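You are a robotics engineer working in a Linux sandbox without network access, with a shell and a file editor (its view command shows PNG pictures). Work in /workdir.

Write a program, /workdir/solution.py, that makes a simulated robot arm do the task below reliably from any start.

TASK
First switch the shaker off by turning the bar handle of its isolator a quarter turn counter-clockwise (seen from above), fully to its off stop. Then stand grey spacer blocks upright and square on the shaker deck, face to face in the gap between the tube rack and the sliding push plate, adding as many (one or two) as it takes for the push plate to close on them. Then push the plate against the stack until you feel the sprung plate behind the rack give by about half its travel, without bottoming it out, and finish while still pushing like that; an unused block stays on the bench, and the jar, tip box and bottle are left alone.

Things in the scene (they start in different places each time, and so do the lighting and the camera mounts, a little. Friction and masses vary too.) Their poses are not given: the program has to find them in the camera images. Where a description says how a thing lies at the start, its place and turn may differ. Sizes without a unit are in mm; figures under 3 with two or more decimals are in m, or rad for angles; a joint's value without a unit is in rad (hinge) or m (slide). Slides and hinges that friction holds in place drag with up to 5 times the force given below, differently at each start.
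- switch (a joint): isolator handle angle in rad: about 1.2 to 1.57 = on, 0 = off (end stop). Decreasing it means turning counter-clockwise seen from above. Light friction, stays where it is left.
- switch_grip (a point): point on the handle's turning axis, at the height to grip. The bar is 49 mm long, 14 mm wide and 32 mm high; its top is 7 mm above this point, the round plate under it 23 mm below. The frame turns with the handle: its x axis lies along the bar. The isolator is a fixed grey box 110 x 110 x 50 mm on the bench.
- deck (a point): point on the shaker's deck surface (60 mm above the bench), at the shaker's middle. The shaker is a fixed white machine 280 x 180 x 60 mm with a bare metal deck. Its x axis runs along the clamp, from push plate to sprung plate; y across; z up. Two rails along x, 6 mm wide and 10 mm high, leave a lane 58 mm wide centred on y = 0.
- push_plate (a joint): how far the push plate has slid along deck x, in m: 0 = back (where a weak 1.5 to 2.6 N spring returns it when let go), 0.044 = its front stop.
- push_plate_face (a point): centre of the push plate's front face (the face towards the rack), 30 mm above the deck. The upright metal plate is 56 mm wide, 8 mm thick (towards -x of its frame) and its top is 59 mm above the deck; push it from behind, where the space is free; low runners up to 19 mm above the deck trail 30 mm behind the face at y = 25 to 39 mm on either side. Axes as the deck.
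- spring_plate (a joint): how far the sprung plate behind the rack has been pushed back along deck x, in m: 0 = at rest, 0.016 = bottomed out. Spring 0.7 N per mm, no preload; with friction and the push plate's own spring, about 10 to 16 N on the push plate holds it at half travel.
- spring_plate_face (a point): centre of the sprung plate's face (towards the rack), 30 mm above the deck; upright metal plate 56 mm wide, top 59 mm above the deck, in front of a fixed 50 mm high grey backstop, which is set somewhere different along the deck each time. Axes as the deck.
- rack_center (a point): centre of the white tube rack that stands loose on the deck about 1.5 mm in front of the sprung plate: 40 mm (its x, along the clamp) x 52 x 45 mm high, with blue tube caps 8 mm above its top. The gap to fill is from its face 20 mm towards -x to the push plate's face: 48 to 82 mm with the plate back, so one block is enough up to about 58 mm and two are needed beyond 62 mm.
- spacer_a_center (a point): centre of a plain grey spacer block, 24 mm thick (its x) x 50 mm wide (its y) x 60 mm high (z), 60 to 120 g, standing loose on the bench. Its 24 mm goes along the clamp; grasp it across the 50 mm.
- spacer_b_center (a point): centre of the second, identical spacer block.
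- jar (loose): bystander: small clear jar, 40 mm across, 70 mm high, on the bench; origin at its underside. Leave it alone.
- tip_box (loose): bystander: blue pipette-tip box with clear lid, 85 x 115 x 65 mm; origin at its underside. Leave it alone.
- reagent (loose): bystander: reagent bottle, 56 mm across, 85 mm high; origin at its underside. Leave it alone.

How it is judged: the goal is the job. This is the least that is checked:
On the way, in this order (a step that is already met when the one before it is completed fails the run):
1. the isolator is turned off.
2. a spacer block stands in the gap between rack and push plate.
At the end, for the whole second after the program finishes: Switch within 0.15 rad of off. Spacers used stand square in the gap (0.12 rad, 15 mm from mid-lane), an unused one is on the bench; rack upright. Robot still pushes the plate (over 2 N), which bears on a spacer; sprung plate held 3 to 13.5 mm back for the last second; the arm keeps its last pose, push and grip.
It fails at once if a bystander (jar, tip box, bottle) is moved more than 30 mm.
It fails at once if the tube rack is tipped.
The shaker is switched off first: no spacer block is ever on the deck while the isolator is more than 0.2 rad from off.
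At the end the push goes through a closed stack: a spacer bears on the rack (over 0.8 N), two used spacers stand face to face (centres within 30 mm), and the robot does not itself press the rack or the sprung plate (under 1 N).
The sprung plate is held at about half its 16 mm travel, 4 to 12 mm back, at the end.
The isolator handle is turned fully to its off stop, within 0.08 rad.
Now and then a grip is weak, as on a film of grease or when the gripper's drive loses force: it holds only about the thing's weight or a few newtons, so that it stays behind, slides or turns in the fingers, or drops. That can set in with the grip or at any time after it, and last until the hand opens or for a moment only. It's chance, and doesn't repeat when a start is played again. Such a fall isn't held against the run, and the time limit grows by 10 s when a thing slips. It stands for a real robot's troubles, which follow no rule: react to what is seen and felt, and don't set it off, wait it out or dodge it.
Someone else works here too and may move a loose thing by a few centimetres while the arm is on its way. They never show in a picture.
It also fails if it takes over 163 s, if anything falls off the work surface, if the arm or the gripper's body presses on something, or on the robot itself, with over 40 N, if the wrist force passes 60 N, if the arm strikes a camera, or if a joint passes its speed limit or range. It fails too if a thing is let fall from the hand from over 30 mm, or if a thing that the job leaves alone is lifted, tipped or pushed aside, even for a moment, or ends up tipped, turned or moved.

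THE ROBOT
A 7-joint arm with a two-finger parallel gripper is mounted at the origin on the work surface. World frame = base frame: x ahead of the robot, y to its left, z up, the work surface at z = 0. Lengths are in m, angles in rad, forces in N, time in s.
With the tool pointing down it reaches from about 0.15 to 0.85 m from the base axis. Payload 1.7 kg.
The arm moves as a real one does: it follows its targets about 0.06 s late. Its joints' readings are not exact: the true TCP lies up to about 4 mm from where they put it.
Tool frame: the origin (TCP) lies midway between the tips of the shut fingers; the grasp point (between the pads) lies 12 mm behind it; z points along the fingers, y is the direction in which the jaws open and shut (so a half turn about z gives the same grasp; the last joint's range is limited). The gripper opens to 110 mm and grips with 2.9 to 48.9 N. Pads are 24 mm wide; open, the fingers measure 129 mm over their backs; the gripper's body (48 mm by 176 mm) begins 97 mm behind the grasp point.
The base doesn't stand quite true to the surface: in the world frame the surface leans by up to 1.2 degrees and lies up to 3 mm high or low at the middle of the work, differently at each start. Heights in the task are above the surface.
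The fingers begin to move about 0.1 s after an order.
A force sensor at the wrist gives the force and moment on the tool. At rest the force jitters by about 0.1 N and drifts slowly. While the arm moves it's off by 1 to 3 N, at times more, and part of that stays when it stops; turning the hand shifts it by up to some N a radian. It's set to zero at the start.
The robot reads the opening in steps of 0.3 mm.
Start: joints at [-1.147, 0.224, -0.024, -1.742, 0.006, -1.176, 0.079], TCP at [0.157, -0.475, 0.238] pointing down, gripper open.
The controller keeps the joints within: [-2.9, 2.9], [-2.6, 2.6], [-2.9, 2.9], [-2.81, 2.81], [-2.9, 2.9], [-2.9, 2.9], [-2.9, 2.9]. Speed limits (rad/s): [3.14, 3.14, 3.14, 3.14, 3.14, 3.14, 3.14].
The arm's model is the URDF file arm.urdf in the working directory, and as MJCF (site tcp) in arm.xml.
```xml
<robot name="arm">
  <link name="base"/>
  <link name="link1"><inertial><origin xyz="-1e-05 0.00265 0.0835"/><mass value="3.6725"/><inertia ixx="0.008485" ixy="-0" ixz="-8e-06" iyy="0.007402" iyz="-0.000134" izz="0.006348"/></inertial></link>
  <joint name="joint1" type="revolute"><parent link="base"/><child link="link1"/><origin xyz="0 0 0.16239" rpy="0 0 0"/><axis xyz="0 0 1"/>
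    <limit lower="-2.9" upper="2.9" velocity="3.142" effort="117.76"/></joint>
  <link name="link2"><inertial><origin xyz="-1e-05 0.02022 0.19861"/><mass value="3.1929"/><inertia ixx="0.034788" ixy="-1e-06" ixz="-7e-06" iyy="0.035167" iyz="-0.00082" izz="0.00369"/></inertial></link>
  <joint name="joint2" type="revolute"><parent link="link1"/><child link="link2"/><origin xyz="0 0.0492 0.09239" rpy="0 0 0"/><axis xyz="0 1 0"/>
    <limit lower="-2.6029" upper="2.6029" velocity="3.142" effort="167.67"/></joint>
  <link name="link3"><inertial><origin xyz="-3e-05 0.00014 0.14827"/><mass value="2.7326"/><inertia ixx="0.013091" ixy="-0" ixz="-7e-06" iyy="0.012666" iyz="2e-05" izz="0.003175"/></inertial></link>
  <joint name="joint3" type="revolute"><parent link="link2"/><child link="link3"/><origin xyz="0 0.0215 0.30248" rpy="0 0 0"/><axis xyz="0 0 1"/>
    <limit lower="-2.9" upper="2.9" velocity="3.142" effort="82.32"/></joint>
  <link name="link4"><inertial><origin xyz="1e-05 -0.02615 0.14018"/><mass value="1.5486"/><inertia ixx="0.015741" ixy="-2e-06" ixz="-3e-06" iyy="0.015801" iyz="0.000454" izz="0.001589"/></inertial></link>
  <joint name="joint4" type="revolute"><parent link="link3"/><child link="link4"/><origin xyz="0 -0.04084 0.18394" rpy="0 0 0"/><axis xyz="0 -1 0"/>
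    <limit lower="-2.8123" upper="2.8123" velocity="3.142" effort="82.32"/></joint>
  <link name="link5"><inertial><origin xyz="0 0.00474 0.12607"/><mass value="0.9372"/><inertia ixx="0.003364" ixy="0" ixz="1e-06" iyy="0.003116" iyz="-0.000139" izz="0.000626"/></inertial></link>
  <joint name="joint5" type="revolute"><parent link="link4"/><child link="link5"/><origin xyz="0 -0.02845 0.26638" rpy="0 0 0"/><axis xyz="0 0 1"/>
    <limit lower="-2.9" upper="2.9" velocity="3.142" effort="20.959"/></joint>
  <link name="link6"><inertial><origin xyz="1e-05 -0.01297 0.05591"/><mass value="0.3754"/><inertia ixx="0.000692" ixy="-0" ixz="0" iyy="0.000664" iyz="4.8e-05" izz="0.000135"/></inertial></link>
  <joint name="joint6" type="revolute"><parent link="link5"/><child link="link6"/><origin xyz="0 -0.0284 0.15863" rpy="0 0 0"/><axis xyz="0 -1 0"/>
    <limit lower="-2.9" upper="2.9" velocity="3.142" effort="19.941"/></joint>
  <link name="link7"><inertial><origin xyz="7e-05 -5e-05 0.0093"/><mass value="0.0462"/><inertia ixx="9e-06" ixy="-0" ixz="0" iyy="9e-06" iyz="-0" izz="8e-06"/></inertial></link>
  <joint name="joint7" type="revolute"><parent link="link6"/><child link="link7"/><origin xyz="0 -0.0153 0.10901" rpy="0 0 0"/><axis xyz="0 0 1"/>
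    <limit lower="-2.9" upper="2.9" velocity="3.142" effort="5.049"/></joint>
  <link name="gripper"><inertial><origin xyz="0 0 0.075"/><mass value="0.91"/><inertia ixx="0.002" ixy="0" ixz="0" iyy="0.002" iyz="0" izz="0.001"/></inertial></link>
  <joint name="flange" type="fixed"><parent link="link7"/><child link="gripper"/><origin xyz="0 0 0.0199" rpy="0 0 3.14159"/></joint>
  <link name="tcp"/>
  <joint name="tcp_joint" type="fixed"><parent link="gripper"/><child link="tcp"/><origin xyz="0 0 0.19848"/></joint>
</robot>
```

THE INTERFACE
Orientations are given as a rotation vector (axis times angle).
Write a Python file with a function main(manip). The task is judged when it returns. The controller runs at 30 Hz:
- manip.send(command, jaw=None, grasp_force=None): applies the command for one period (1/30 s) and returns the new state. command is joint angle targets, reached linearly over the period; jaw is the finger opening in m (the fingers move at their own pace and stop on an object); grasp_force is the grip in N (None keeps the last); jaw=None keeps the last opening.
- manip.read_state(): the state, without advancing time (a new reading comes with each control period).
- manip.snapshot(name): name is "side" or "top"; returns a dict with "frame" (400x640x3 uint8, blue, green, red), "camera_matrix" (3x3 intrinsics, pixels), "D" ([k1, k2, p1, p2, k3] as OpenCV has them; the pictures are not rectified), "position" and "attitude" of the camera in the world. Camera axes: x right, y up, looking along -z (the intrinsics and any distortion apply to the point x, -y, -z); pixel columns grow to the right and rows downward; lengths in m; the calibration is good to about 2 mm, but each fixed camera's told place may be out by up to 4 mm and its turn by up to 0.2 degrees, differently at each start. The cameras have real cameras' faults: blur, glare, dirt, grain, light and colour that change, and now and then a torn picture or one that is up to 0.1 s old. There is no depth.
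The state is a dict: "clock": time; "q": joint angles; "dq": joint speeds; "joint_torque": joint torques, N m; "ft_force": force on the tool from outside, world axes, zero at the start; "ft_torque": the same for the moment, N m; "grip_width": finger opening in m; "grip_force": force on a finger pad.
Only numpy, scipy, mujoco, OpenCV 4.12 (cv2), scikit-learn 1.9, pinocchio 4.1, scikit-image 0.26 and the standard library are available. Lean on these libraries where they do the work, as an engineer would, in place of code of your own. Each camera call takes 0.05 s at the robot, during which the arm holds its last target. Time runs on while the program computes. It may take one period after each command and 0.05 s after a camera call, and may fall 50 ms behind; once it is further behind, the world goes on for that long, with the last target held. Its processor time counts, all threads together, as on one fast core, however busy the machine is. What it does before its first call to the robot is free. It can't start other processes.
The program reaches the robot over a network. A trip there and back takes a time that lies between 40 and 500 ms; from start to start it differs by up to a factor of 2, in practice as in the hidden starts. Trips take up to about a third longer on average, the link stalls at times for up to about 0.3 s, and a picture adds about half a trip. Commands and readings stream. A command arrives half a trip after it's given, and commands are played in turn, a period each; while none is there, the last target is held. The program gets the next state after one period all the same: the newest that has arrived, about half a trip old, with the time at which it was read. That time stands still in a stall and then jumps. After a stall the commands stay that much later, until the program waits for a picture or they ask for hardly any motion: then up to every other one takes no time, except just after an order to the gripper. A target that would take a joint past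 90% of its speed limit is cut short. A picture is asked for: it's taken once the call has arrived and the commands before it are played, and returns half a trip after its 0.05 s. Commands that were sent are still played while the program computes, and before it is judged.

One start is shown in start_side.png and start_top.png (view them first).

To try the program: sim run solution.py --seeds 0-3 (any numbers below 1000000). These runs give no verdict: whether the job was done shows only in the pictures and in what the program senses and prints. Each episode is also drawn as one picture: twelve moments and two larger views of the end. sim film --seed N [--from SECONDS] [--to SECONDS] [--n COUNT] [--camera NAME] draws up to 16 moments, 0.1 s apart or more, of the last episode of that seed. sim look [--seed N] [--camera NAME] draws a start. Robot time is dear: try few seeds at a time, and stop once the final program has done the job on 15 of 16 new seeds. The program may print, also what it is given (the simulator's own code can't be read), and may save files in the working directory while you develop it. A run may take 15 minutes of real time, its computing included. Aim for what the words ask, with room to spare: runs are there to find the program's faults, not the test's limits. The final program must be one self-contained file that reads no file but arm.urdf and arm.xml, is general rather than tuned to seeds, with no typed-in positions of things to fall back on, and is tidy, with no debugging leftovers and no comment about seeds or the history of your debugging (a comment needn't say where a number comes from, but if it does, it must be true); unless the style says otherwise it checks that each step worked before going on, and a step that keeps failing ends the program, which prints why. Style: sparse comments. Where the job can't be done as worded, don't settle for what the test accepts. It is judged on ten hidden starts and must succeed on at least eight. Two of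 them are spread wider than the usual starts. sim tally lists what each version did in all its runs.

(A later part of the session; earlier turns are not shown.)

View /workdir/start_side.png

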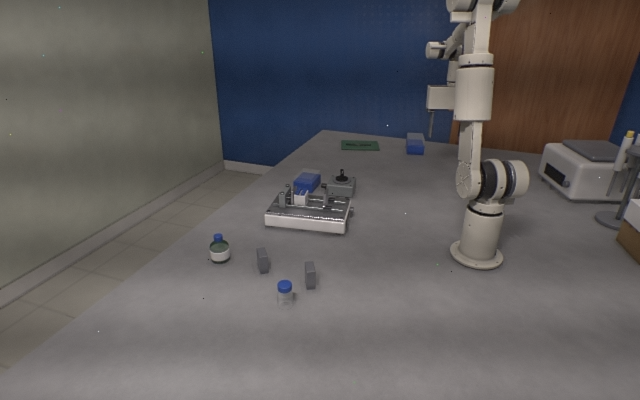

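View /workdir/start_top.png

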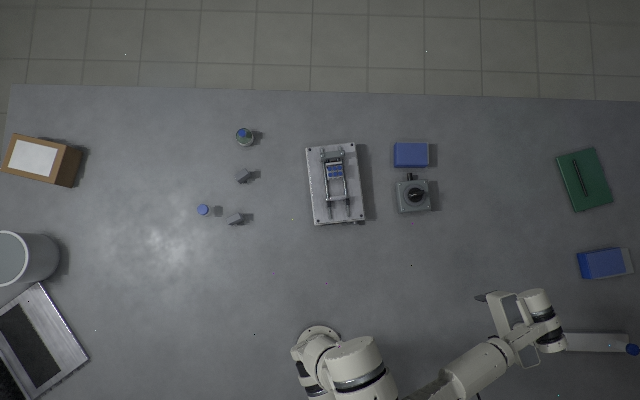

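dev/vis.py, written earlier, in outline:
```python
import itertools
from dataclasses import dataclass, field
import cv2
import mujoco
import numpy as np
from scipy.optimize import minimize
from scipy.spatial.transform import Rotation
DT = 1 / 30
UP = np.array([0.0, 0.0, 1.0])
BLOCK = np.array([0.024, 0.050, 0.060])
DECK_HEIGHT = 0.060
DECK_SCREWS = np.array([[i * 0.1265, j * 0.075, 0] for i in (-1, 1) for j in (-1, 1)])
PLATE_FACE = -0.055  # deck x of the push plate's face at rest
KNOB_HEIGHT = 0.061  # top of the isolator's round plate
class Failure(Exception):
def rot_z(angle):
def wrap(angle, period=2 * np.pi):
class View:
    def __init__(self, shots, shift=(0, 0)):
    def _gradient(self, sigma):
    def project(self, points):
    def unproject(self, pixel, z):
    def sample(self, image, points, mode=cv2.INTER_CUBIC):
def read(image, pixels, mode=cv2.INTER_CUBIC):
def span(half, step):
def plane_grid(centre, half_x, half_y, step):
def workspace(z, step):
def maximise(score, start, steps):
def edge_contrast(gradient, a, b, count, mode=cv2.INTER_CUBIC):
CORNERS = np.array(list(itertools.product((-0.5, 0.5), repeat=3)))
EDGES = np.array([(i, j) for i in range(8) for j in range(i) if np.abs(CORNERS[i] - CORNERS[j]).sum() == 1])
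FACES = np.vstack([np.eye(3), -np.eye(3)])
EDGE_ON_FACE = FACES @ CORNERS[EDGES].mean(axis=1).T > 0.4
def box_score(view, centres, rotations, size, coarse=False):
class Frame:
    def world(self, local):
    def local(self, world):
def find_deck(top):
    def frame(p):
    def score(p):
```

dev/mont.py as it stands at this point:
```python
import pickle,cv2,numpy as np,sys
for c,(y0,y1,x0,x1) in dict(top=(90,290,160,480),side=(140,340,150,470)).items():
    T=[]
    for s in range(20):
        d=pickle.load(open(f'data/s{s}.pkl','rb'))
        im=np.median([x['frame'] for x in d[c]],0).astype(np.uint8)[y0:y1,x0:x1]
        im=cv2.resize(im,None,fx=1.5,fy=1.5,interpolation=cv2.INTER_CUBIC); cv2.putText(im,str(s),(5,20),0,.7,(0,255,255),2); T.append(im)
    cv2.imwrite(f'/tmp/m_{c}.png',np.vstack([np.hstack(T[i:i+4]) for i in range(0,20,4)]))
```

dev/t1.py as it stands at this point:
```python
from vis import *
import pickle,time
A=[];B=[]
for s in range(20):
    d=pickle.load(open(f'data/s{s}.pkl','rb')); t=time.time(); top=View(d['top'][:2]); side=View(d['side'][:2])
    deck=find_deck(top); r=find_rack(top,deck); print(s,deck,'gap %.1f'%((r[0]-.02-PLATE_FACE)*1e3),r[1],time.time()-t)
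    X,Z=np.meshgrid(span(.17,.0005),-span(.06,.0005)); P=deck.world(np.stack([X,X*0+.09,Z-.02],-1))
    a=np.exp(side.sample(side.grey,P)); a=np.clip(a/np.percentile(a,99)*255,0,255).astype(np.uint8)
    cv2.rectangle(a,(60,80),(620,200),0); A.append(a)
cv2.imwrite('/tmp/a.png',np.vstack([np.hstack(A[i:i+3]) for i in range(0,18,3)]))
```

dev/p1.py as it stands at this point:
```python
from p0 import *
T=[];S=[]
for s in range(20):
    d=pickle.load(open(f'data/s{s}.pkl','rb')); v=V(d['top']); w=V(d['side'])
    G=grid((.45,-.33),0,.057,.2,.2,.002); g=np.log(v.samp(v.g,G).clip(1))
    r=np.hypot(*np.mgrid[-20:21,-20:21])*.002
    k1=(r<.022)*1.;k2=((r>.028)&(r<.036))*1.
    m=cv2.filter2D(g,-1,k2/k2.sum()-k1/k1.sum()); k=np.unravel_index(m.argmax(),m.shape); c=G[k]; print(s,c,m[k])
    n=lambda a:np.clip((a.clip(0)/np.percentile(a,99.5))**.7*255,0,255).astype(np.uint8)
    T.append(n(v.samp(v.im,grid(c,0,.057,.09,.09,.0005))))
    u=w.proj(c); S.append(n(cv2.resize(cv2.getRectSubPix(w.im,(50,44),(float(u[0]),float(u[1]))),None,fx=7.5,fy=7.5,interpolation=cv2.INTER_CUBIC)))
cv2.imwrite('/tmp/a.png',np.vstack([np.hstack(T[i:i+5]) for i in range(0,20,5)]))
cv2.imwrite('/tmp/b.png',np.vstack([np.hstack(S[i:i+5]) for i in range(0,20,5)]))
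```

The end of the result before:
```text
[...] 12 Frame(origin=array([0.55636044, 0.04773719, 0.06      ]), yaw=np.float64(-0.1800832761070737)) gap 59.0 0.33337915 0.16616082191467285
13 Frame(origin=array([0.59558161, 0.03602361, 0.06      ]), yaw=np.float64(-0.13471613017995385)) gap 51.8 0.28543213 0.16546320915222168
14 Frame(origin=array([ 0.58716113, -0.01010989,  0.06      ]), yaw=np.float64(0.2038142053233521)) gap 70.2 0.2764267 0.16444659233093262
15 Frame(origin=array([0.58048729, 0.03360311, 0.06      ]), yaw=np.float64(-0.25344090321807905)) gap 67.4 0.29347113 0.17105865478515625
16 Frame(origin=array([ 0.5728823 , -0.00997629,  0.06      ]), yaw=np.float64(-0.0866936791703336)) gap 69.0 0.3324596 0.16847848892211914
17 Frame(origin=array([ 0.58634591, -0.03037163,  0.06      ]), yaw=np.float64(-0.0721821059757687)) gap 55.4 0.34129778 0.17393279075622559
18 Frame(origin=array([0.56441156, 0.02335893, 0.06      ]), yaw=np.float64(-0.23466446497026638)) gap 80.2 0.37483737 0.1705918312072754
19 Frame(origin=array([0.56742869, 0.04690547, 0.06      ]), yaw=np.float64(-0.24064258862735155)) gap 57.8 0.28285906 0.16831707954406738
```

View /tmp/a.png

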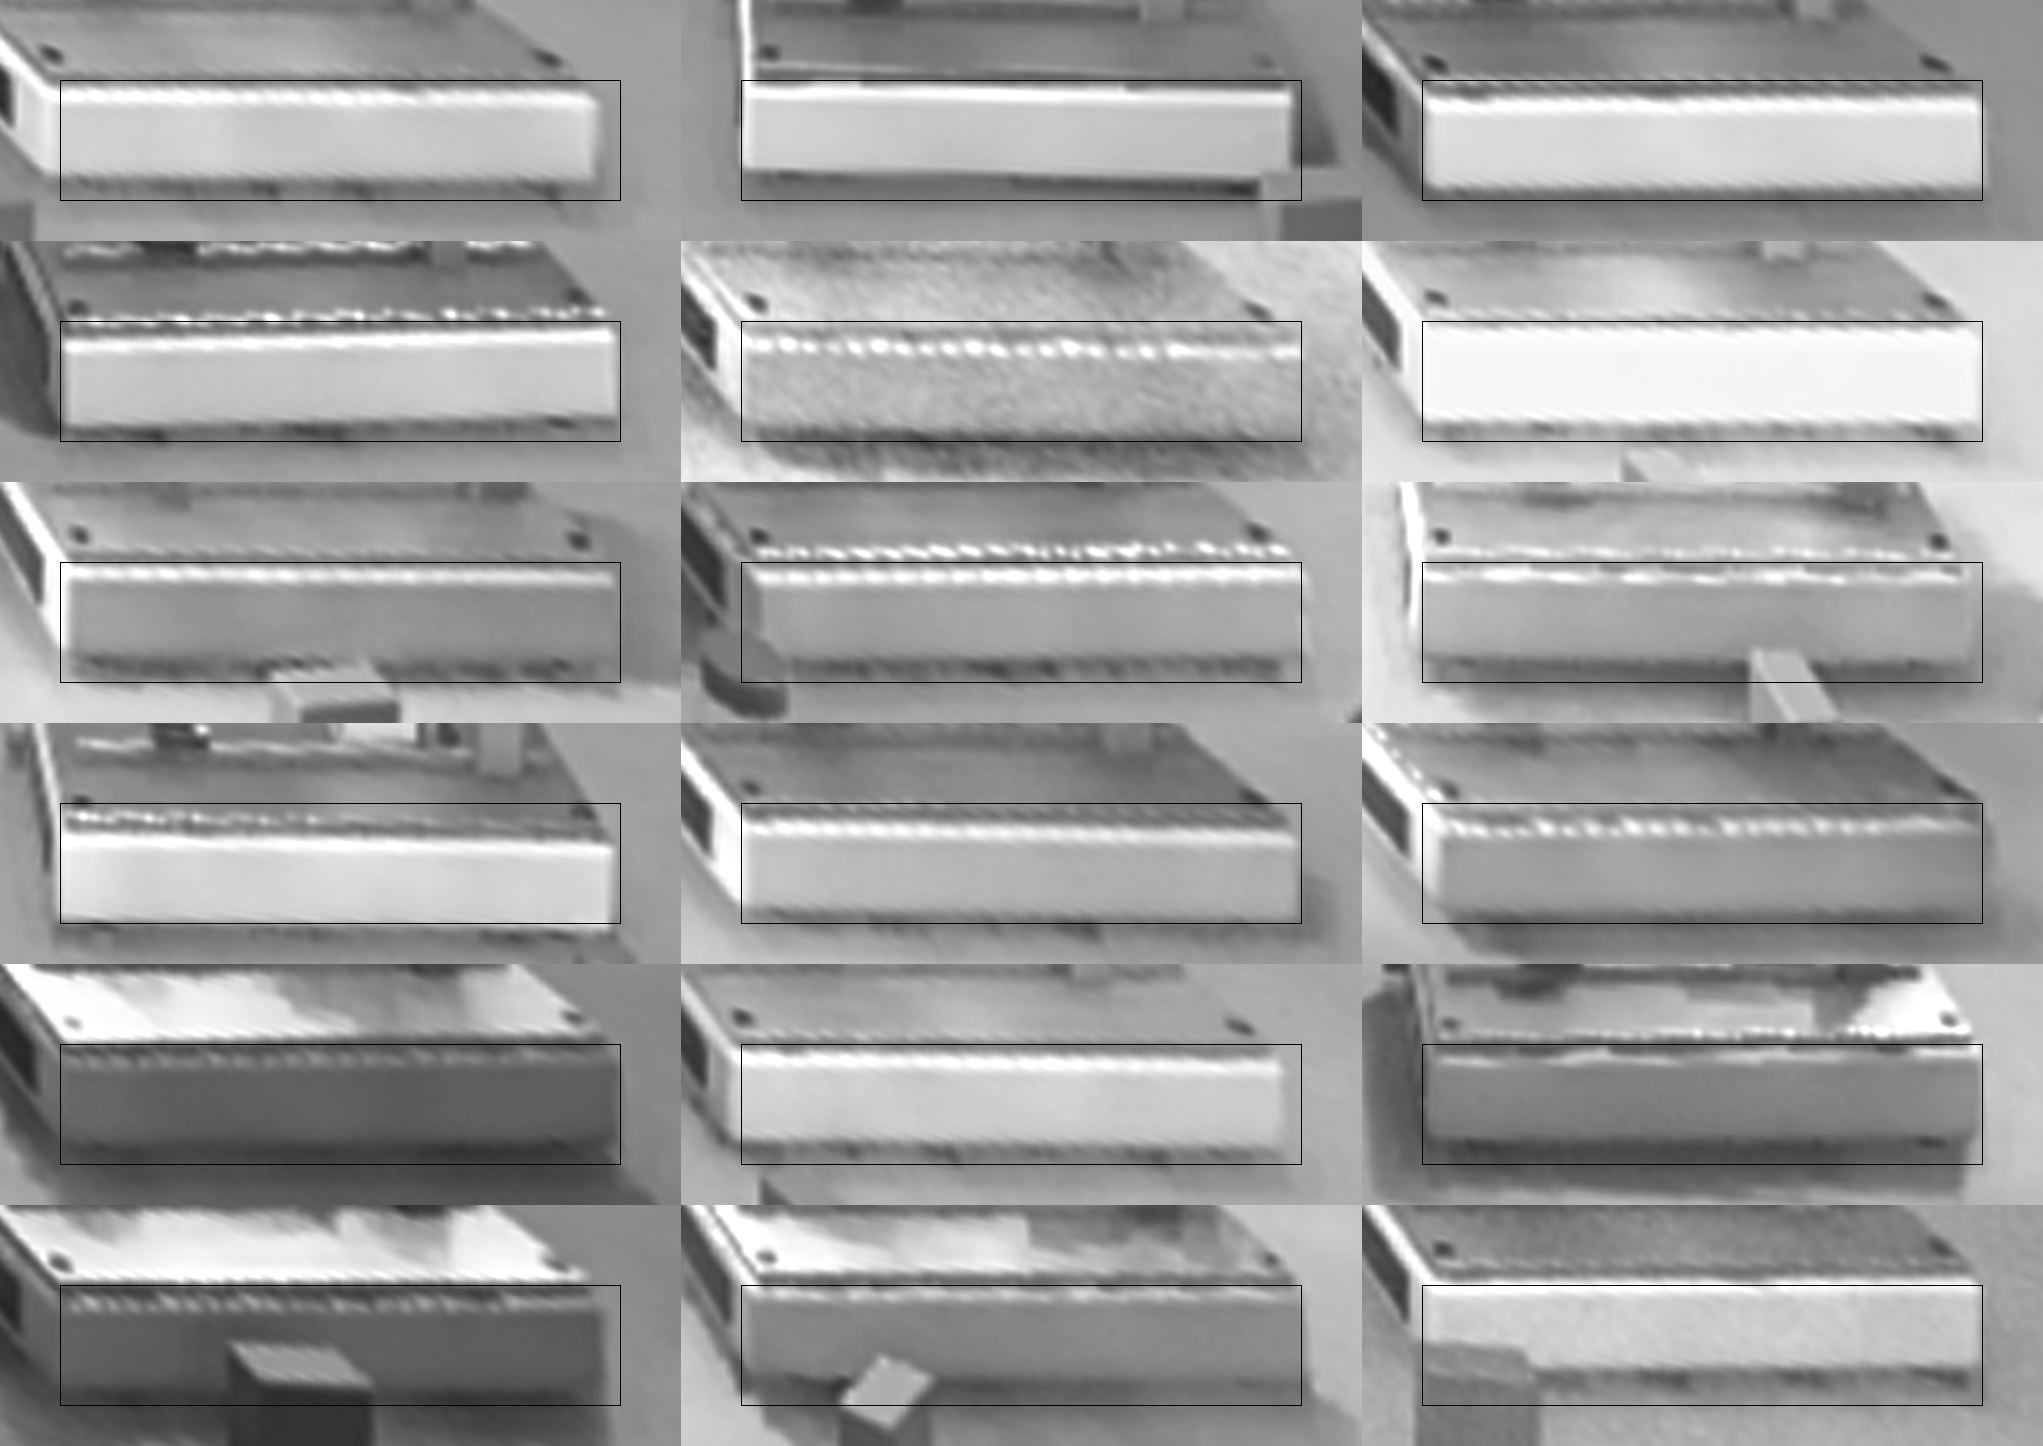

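```bash
cd /workdir; cat >> dev/vis.py <<'E'


def align_side(side, deck):
    """The pixel shift that makes the side camera agree with the top one about the deck."""
    spots = cv2.GaussianBlur(cv2.morphologyEx(side.grey, cv2.MORPH_BLACKHAT, np.ones((5, 5))), (0, 0), 0.7)
    shifts = plane_grid(0, 6, 6, 0.2).reshape(-1, 3)[:, :2].astype(np.float32)
    near = np.sign(deck.local(side.position)[1])
    weight = np.where(DECK_SCREWS[:, 1] * near > 0, 1.0, 0.4)
    foot = np.array([[-0.13, near * 0.09, -0.053], [0.13, near * 0.09, -0.053]])
    best = (-np.inf, None)
    for slope in span(0.02, 0.005):
        screws, ends = (side.project(deck.world(p + np.outer(p[:, 0], slope * UP))) + shifts[:, None]
                        for p in (DECK_SCREWS, foot))
        step, _ = edge_contrast(side.soft, ends[:, 0], ends[:, 1], 15)
        fit = np.sqrt(read(spots, screws).clip(0, 0.3)) @ weight + 2 * np.abs(step.mean(axis=1)).clip(0, 0.1)
        if fit.max() > best[0]:
            best = fit.max(), shifts[fit.argmax()]
    return best[1]


def circle(radius, count=16):
    angles = np.arange(count) * 2 * np.pi / count
    return radius * np.stack([np.cos(angles), np.sin(angles), 0 * angles], -1)


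def dark_disc(view, centres):
    """Contrast of the isolator's black round plate against its grey surround, all the way round."""
    centres = np.reshape(centres, (-1, 1, 3))
    inner, outer = (view.sample(view.grey, centres + circle(r), cv2.INTER_LINEAR) for r in (0.021, 0.031))
    return np.sort(outer - inner, axis=1)[:, 2:11].mean(axis=1)


def find_isolator(top, side, deck):
    """The centre of the round plate, and the direction that the handle's mark has when it is off."""
    grid = workspace(KNOB_HEIGHT, 0.004).reshape(-1, 3)
    grid = grid[(np.abs(deck.local(grid)[:, :2]) > [0.16, 0.11]).any(axis=1)]
    fit = dark_disc(top, grid) - top.sample(top.blue, grid).clip(0)
    grid, fit = (a[np.argsort(-fit)[:60]] for a in (grid, fit))
    fit = fit.clip(0) * np.max([dark_disc(side, grid + dz * UP) for dz in span(0.009, 0.003)], axis=0)
    centre = grid[fit.argmax()]

    def rim(view, c):
        ring = view.project(c + circle(0.026, 24))
        step = edge_contrast(view.sharp, ring, np.roll(ring, 1, 0), 2)[0]
        return (step / (np.abs(step) + 0.15)).mean()

    def casing(c, yaws):
        yaws = np.atleast_1d(yaws)
        middles = np.tile(c - (KNOB_HEIGHT - 0.025) * UP, (len(yaws), 1))
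        screws = c - 0.01 * UP + circle(0.0625, 4) @ rot_z(yaws + np.pi / 4).transpose(0, 2, 1)
        return (sum(box_score(v, middles, rot_z(yaws), [0.11, 0.11, 0.05]) for v in (top, side))
                + np.sqrt(top.sample(bright, screws).clip(0)).mean(axis=1))

    bright = cv2.GaussianBlur(cv2.morphologyEx(top.white, cv2.MORPH_TOPHAT, np.ones((5, 5))), (0, 0), 0.7)
    dz = max(span(0.012, 0.002), key=lambda dz: dark_disc(side, top.unproject(top.project(centre), centre[2] + dz))[0])
    centre = top.unproject(top.project(centre), centre[2] + dz)
    centre, _ = maximise(lambda c: 100 * (2 * abs(rim(top, c)) + abs(rim(side, c))), centre, [0.002] * 3)
    yaws = span(np.pi / 4, 0.01)
    yaw = yaws[casing(centre, yaws).argmax()]
    mark = handle_mark(top, centre)
    # On is 1.2 to 1.57 rad short of off, which picks one of the box's four sides.
    off = mark + 1.39 + wrap(yaw - mark - 1.39, np.pi / 2)
    return Frame(centre, off), mark


def handle_mark(top, centre):
    """Direction of the white line on the bar's top."""
    bright = top.white - cv2.GaussianBlur(top.white, (0, 0), 1.3)
    yaws = span(np.pi, 0.02)
    line = np.outer(np.linspace(0.003, 0.019, 7), [1, 0, 0]) @ rot_z(yaws).transpose(0, 2, 1) + 0.030 * UP
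    offsets = plane_grid(0, 0.002, 0.002, 0.001).reshape(-1, 1, 1, 3)
    fit = np.sqrt(top.sample(bright, centre + offsets + line).clip(0)).mean(axis=2)
    fit -= 8000 * (offsets ** 2).sum(axis=-1)[..., 0]
    return yaws[fit.max(axis=0).argmax()]


@dataclass
class Block:
    centre: np.ndarray
    R: np.ndarray
    score: float


STANDING = np.eye(3)
ON_EDGE = Rotation.from_euler("x", np.pi / 2).as_matrix()
FLAT = Rotation.from_euler("y", np.pi / 2).as_matrix()


def block_score(views, centres, rotations, coarse=False):
    total = 0
    for view, weight in views:
        plain = 1 - 3 * (view.sample(view.blue, np.reshape(centres, (-1, 3))) - 0.08).clip(0, 0.2)
        total = total + weight * plain * box_score(view, centres, rotations, BLOCK, coarse)
    return total


def search_blocks(top, side, places, rest=STANDING, count=6):
    """The best distinct block poses among `places` on the supporting surface."""
    views = [(top, 0.4), (side, 0.6)]
    places = places + np.abs(rest[2]) @ BLOCK / 2 * UP
    busy = [v.sample(cv2.GaussianBlur(np.linalg.norm(v.soft, axis=2).clip(0, 0.04), (0, 0), 5), places)
            for v in (top, side)]
    places = places[(busy[0] > 0.005) & (busy[1] > 0.008)]
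    if not len(places):
        return []
    yaws = np.arange(10) * np.pi / 10
    fit = np.array([block_score(views, places, rot_z(yaw) @ rest, True) for yaw in yaws])
    best, found = fit.max(axis=0), []
    while len(found) < count and best.max() > 0:
        i = best.argmax()
        best[np.linalg.norm(places - places[i], axis=1) < 0.02] = 0
        found.append(refine_block(views, places[i], yaws[fit[:, i].argmax()], rest))
    distinct = []
    for block in sorted(found, key=lambda b: -b.score):
        if all(np.linalg.norm(block.centre - other.centre) > 0.023 for other in distinct):
            distinct.append(block)
    return distinct


def refine_block(views, centre, yaw, rest):
    steps = np.array(list(itertools.product((-1, 0, 1), repeat=4))) * [0.003, 0.003, 0.003, 0.15]
    pose = np.r_[centre, yaw]
    for scale, coarse in [(1, True)] * 3 + [(s, False) for s in (0.7, 0.5, 0.35, 0.25, 0.15)]:
        poses = pose + steps * scale
        fit = block_score(views, poses[:, :3], rot_z(poses[:, 3]) @ rest, coarse)
        pose = poses[fit.argmax()]
    return Block(pose[:3], rot_z(pose[3]) @ rest, fit.max())


def free_bench(points, deck, isolator):
    return points[(np.abs(deck.local(points)[:, :2]) > [0.15, 0.1]).any(axis=1)
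                  & (np.abs(isolator.local(points)[:, :2]) > 0.07).any(axis=1)]
E
cat > dev/t2.py <<'E'
from vis import *
import pickle,time
def crop(v,c,r=24,k=7):
    u=v.project(c); o=np.round(u).astype(int)-r
    a=np.exp(v.grey[o[1]:o[1]+2*r,o[0]:o[0]+2*r]); a=(a-a.min())/(np.percentile(a,99)-a.min())*255
    a=cv2.cvtColor(cv2.resize(a.clip(0,255).astype(np.uint8),None,fx=k,fy=k,interpolation=cv2.INTER_CUBIC),cv2.COLOR_GRAY2BGR)
    def line(P,col=(0,0,255)):
        q=((v.project(np.array(P))-o+.5)*k).astype(np.int32); cv2.polylines(a,[q],False,col,1)
    return a,line
def box(line,c,R,size):
    for e in EDGES: line(c+(CORNERS[e]*size)@R.T)
if __name__=='__main__':
  A=[];B=[]
  for s in range(20):
    d=pickle.load(open(f'data/s{s}.pkl','rb')); top=View(d['top'][:2]); side=View(d['side'][:2])
    deck=find_deck(top); t=time.time(); side.shift+=align_side(side,deck); t1=time.time()
    iso,mark=find_isolator(top,side,deck); t2=time.time()
    bl=search_blocks(top,side,free_bench(workspace(0,.005).reshape(-1,3),deck,iso)); t3=time.time()
    print(s,side.shift.round(1),iso.origin.round(4),'ang %.2f'%(iso.yaw-mark),[(round(float(b.score),2),round(b.centre[2]*1e3-30)) for b in bl],'t %.2f %.2f %.2f'%(t1-t,t2-t1,t3-t2))
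    for v in (top,side):
        a,l=crop(v,iso.origin,24,5); box(l,iso.origin-.036*UP,rot_z(iso.yaw),[.11,.11,.05]); l(iso.origin+circle(.026),(0,255,0)); l(iso.origin+.03*UP+np.outer([0,.03],rot_z(mark)[:,0]),(255,0,0)); A.append(a)
    for b in bl[:2]:
      for v in (top,side):
        a,l=crop(v,b.centre,17,7); box(l,b.centre,b.R,BLOCK); cv2.putText(a,str(s),(5,20),0,.7,(0,255,255),2); B.append(a)
  cv2.imwrite('/tmp/a.png',np.vstack([np.hstack(A[i:i+8]) for i in range(0,40,8)]))
  cv2.imwrite('/tmp/b.png',np.vstack([np.hstack(B[i:i+8]) for i in range(0,80,8)]))
E
python dev/t2.py
```

View /tmp/a.png

View /tmp/b.png

```text
0 [1.2 0. ] [ 0.4671 -0.2982  0.0526] ang 1.47 [(0.69, 1), (0.65, -10), (0.64, -1), (0.56, 1), (0.56, 6), (0.54, -2)] t 0.04 0.28 0.59
1 [ 0.  -0.8] [ 0.5051 -0.2461  0.0578] ang 1.30 [(0.71, 0), (0.67, -4), (0.66, -2), (0.64, 5), (0.63, -1), (0.61, -2)] t 0.04 0.25 0.75
2 [0.  1.2] [ 0.3934 -0.4475  0.053 ] ang 1.52 [(0.74, 1), (0.72, 2), (0.62, -2), (0.59, -2), (0.57, -14), (0.56, -6)] t 0.04 0.20 0.76
3 [0.6 0.2] [ 0.4784 -0.4314  0.0576] ang 1.28 [(0.77, -3), (0.75, -4), (0.67, -2), (0.65, -3), (0.61, 3)] t 0.04 0.23 0.59
4 [-0.4  0.6] [ 0.4527 -0.2709  0.0597] ang 1.58 [(0.81, 2), (0.76, -1), (0.63, 2), (0.63, 1), (0.62, -4)] t 0.03 0.21 1.10
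5 [0.6 0.2] [ 0.3669 -0.2087  0.0547] ang 1.35 [(0.67, 5), (0.6, -4), (0.58, -1), (0.57, 2), (0.55, -1), (0.54, -2)] t 0.04 0.22 0.54
6 [ 0.4 -1.2] [ 0.5084 -0.3305  0.0546] ang 1.30 [(0.79, -3), (0.66, -2), (0.61, 2), (0.6, -3), (0.58, -2), (0.57, 5)] t 0.04 0.21 1.03
7 [-0.4 -1.2] [ 0.3816 -0.2833  0.0479] ang 1.52 [(0.8, 0), (0.78, -1), (0.62, 0), (0.61, 3), (0.61, -3)] t 0.04 0.23 0.63
8 [-0.2 -0.8] [ 0.396  -0.3439  0.0608] ang 1.45 [(0.71, -3), (0.63, 2), (0.62, -1), (0.57, 0), (0.56, 3)] t 0.03 0.23 0.81
9 [-0.4  2.4] [ 0.5105 -0.2806  0.0607] ang 1.33 [(0.68, 0), (0.66, -9), (0.6, 4), (0.59, 2), (0.58, 1), (0.57, 1)] t 0.04 0.21 0.64
10 [0.4 1.2] [ 0.4446 -0.3399  0.0585] ang 1.28 [(0.72, 3), (0.67, -6), (0.66, -2), (0.63, -5), (0.56, -3)] t 0.03 0.25 0.90
11 [-2.2 -0.2] [ 0.4201 -0.2497  0.0578] ang 1.37 [(0.7, 2), (0.66, -3), (0.62, -2), (0.54, -1), (0.49, -4)] t 0.04 0.28 1.13
12 [-0.6 -0.8] [ 0.3978 -0.4329  0.0581] ang 1.43 [(0.81, -6), (0.76, -1), (0.72, -7), (0.7, 0), (0.7, -4), (0.67, -5)] t 0.03 0.22 0.71
13 [2.  0.6] [ 0.49   -0.4367  0.0579] ang 1.42 [(0.8, 2), (0.68, 0), (0.58, 5), (0.57, -3), (0.56, -3), (0.54, -7)] t 0.04 0.22 0.72
14 [-0.4 -0.6] [ 0.4863 -0.4373  0.0608] ang 1.08 [(0.75, -7), (0.72, 1), (0.71, 2), (0.66, 6), (0.65, -2)] t 0.04 0.27 0.71
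15 [0.6 0.8] [ 0.4754 -0.1981  0.0539] ang 1.32 [(0.74, -1), (0.73, 0), (0.7, -4), (0.69, 1), (0.68, -3), (0.63, 0)] t 0.04 0.22 0.64
16 [-1.6 -1.8] [ 0.4937 -0.375   0.058 ] ang 1.50 [(0.75, -7), (0.71, 0), (0.67, -6), (0.67, 5), (0.64, 0), (0.63, 5)] t 0.04 0.28 0.74
17 [ 0.2 -2. ] [ 0.345  -0.366   0.0506] ang 1.49 [(0.74, 3), (0.72, 5), (0.62, -8), (0.6, 1), (0.59, -10), (0.52, -3)] t 0.03 0.22 0.60
18 [-0.4  0.2] [ 0.4235 -0.4328  0.053 ] ang 1.39 [(0.67, -1), (0.66, -5), (0.6, -10), (0.6, -4), (0.58, 2)] t 0.03 0.26 0.86
19 [ 0.  -2.2] [ 0.4696 -0.3374  0.0476] ang 1.44 [(0.76, -6), (0.75, -9), (0.67, 0), (0.66, -8), (0.65, 2), (0.64, -4)] t 0.04 0.22 0.57
```

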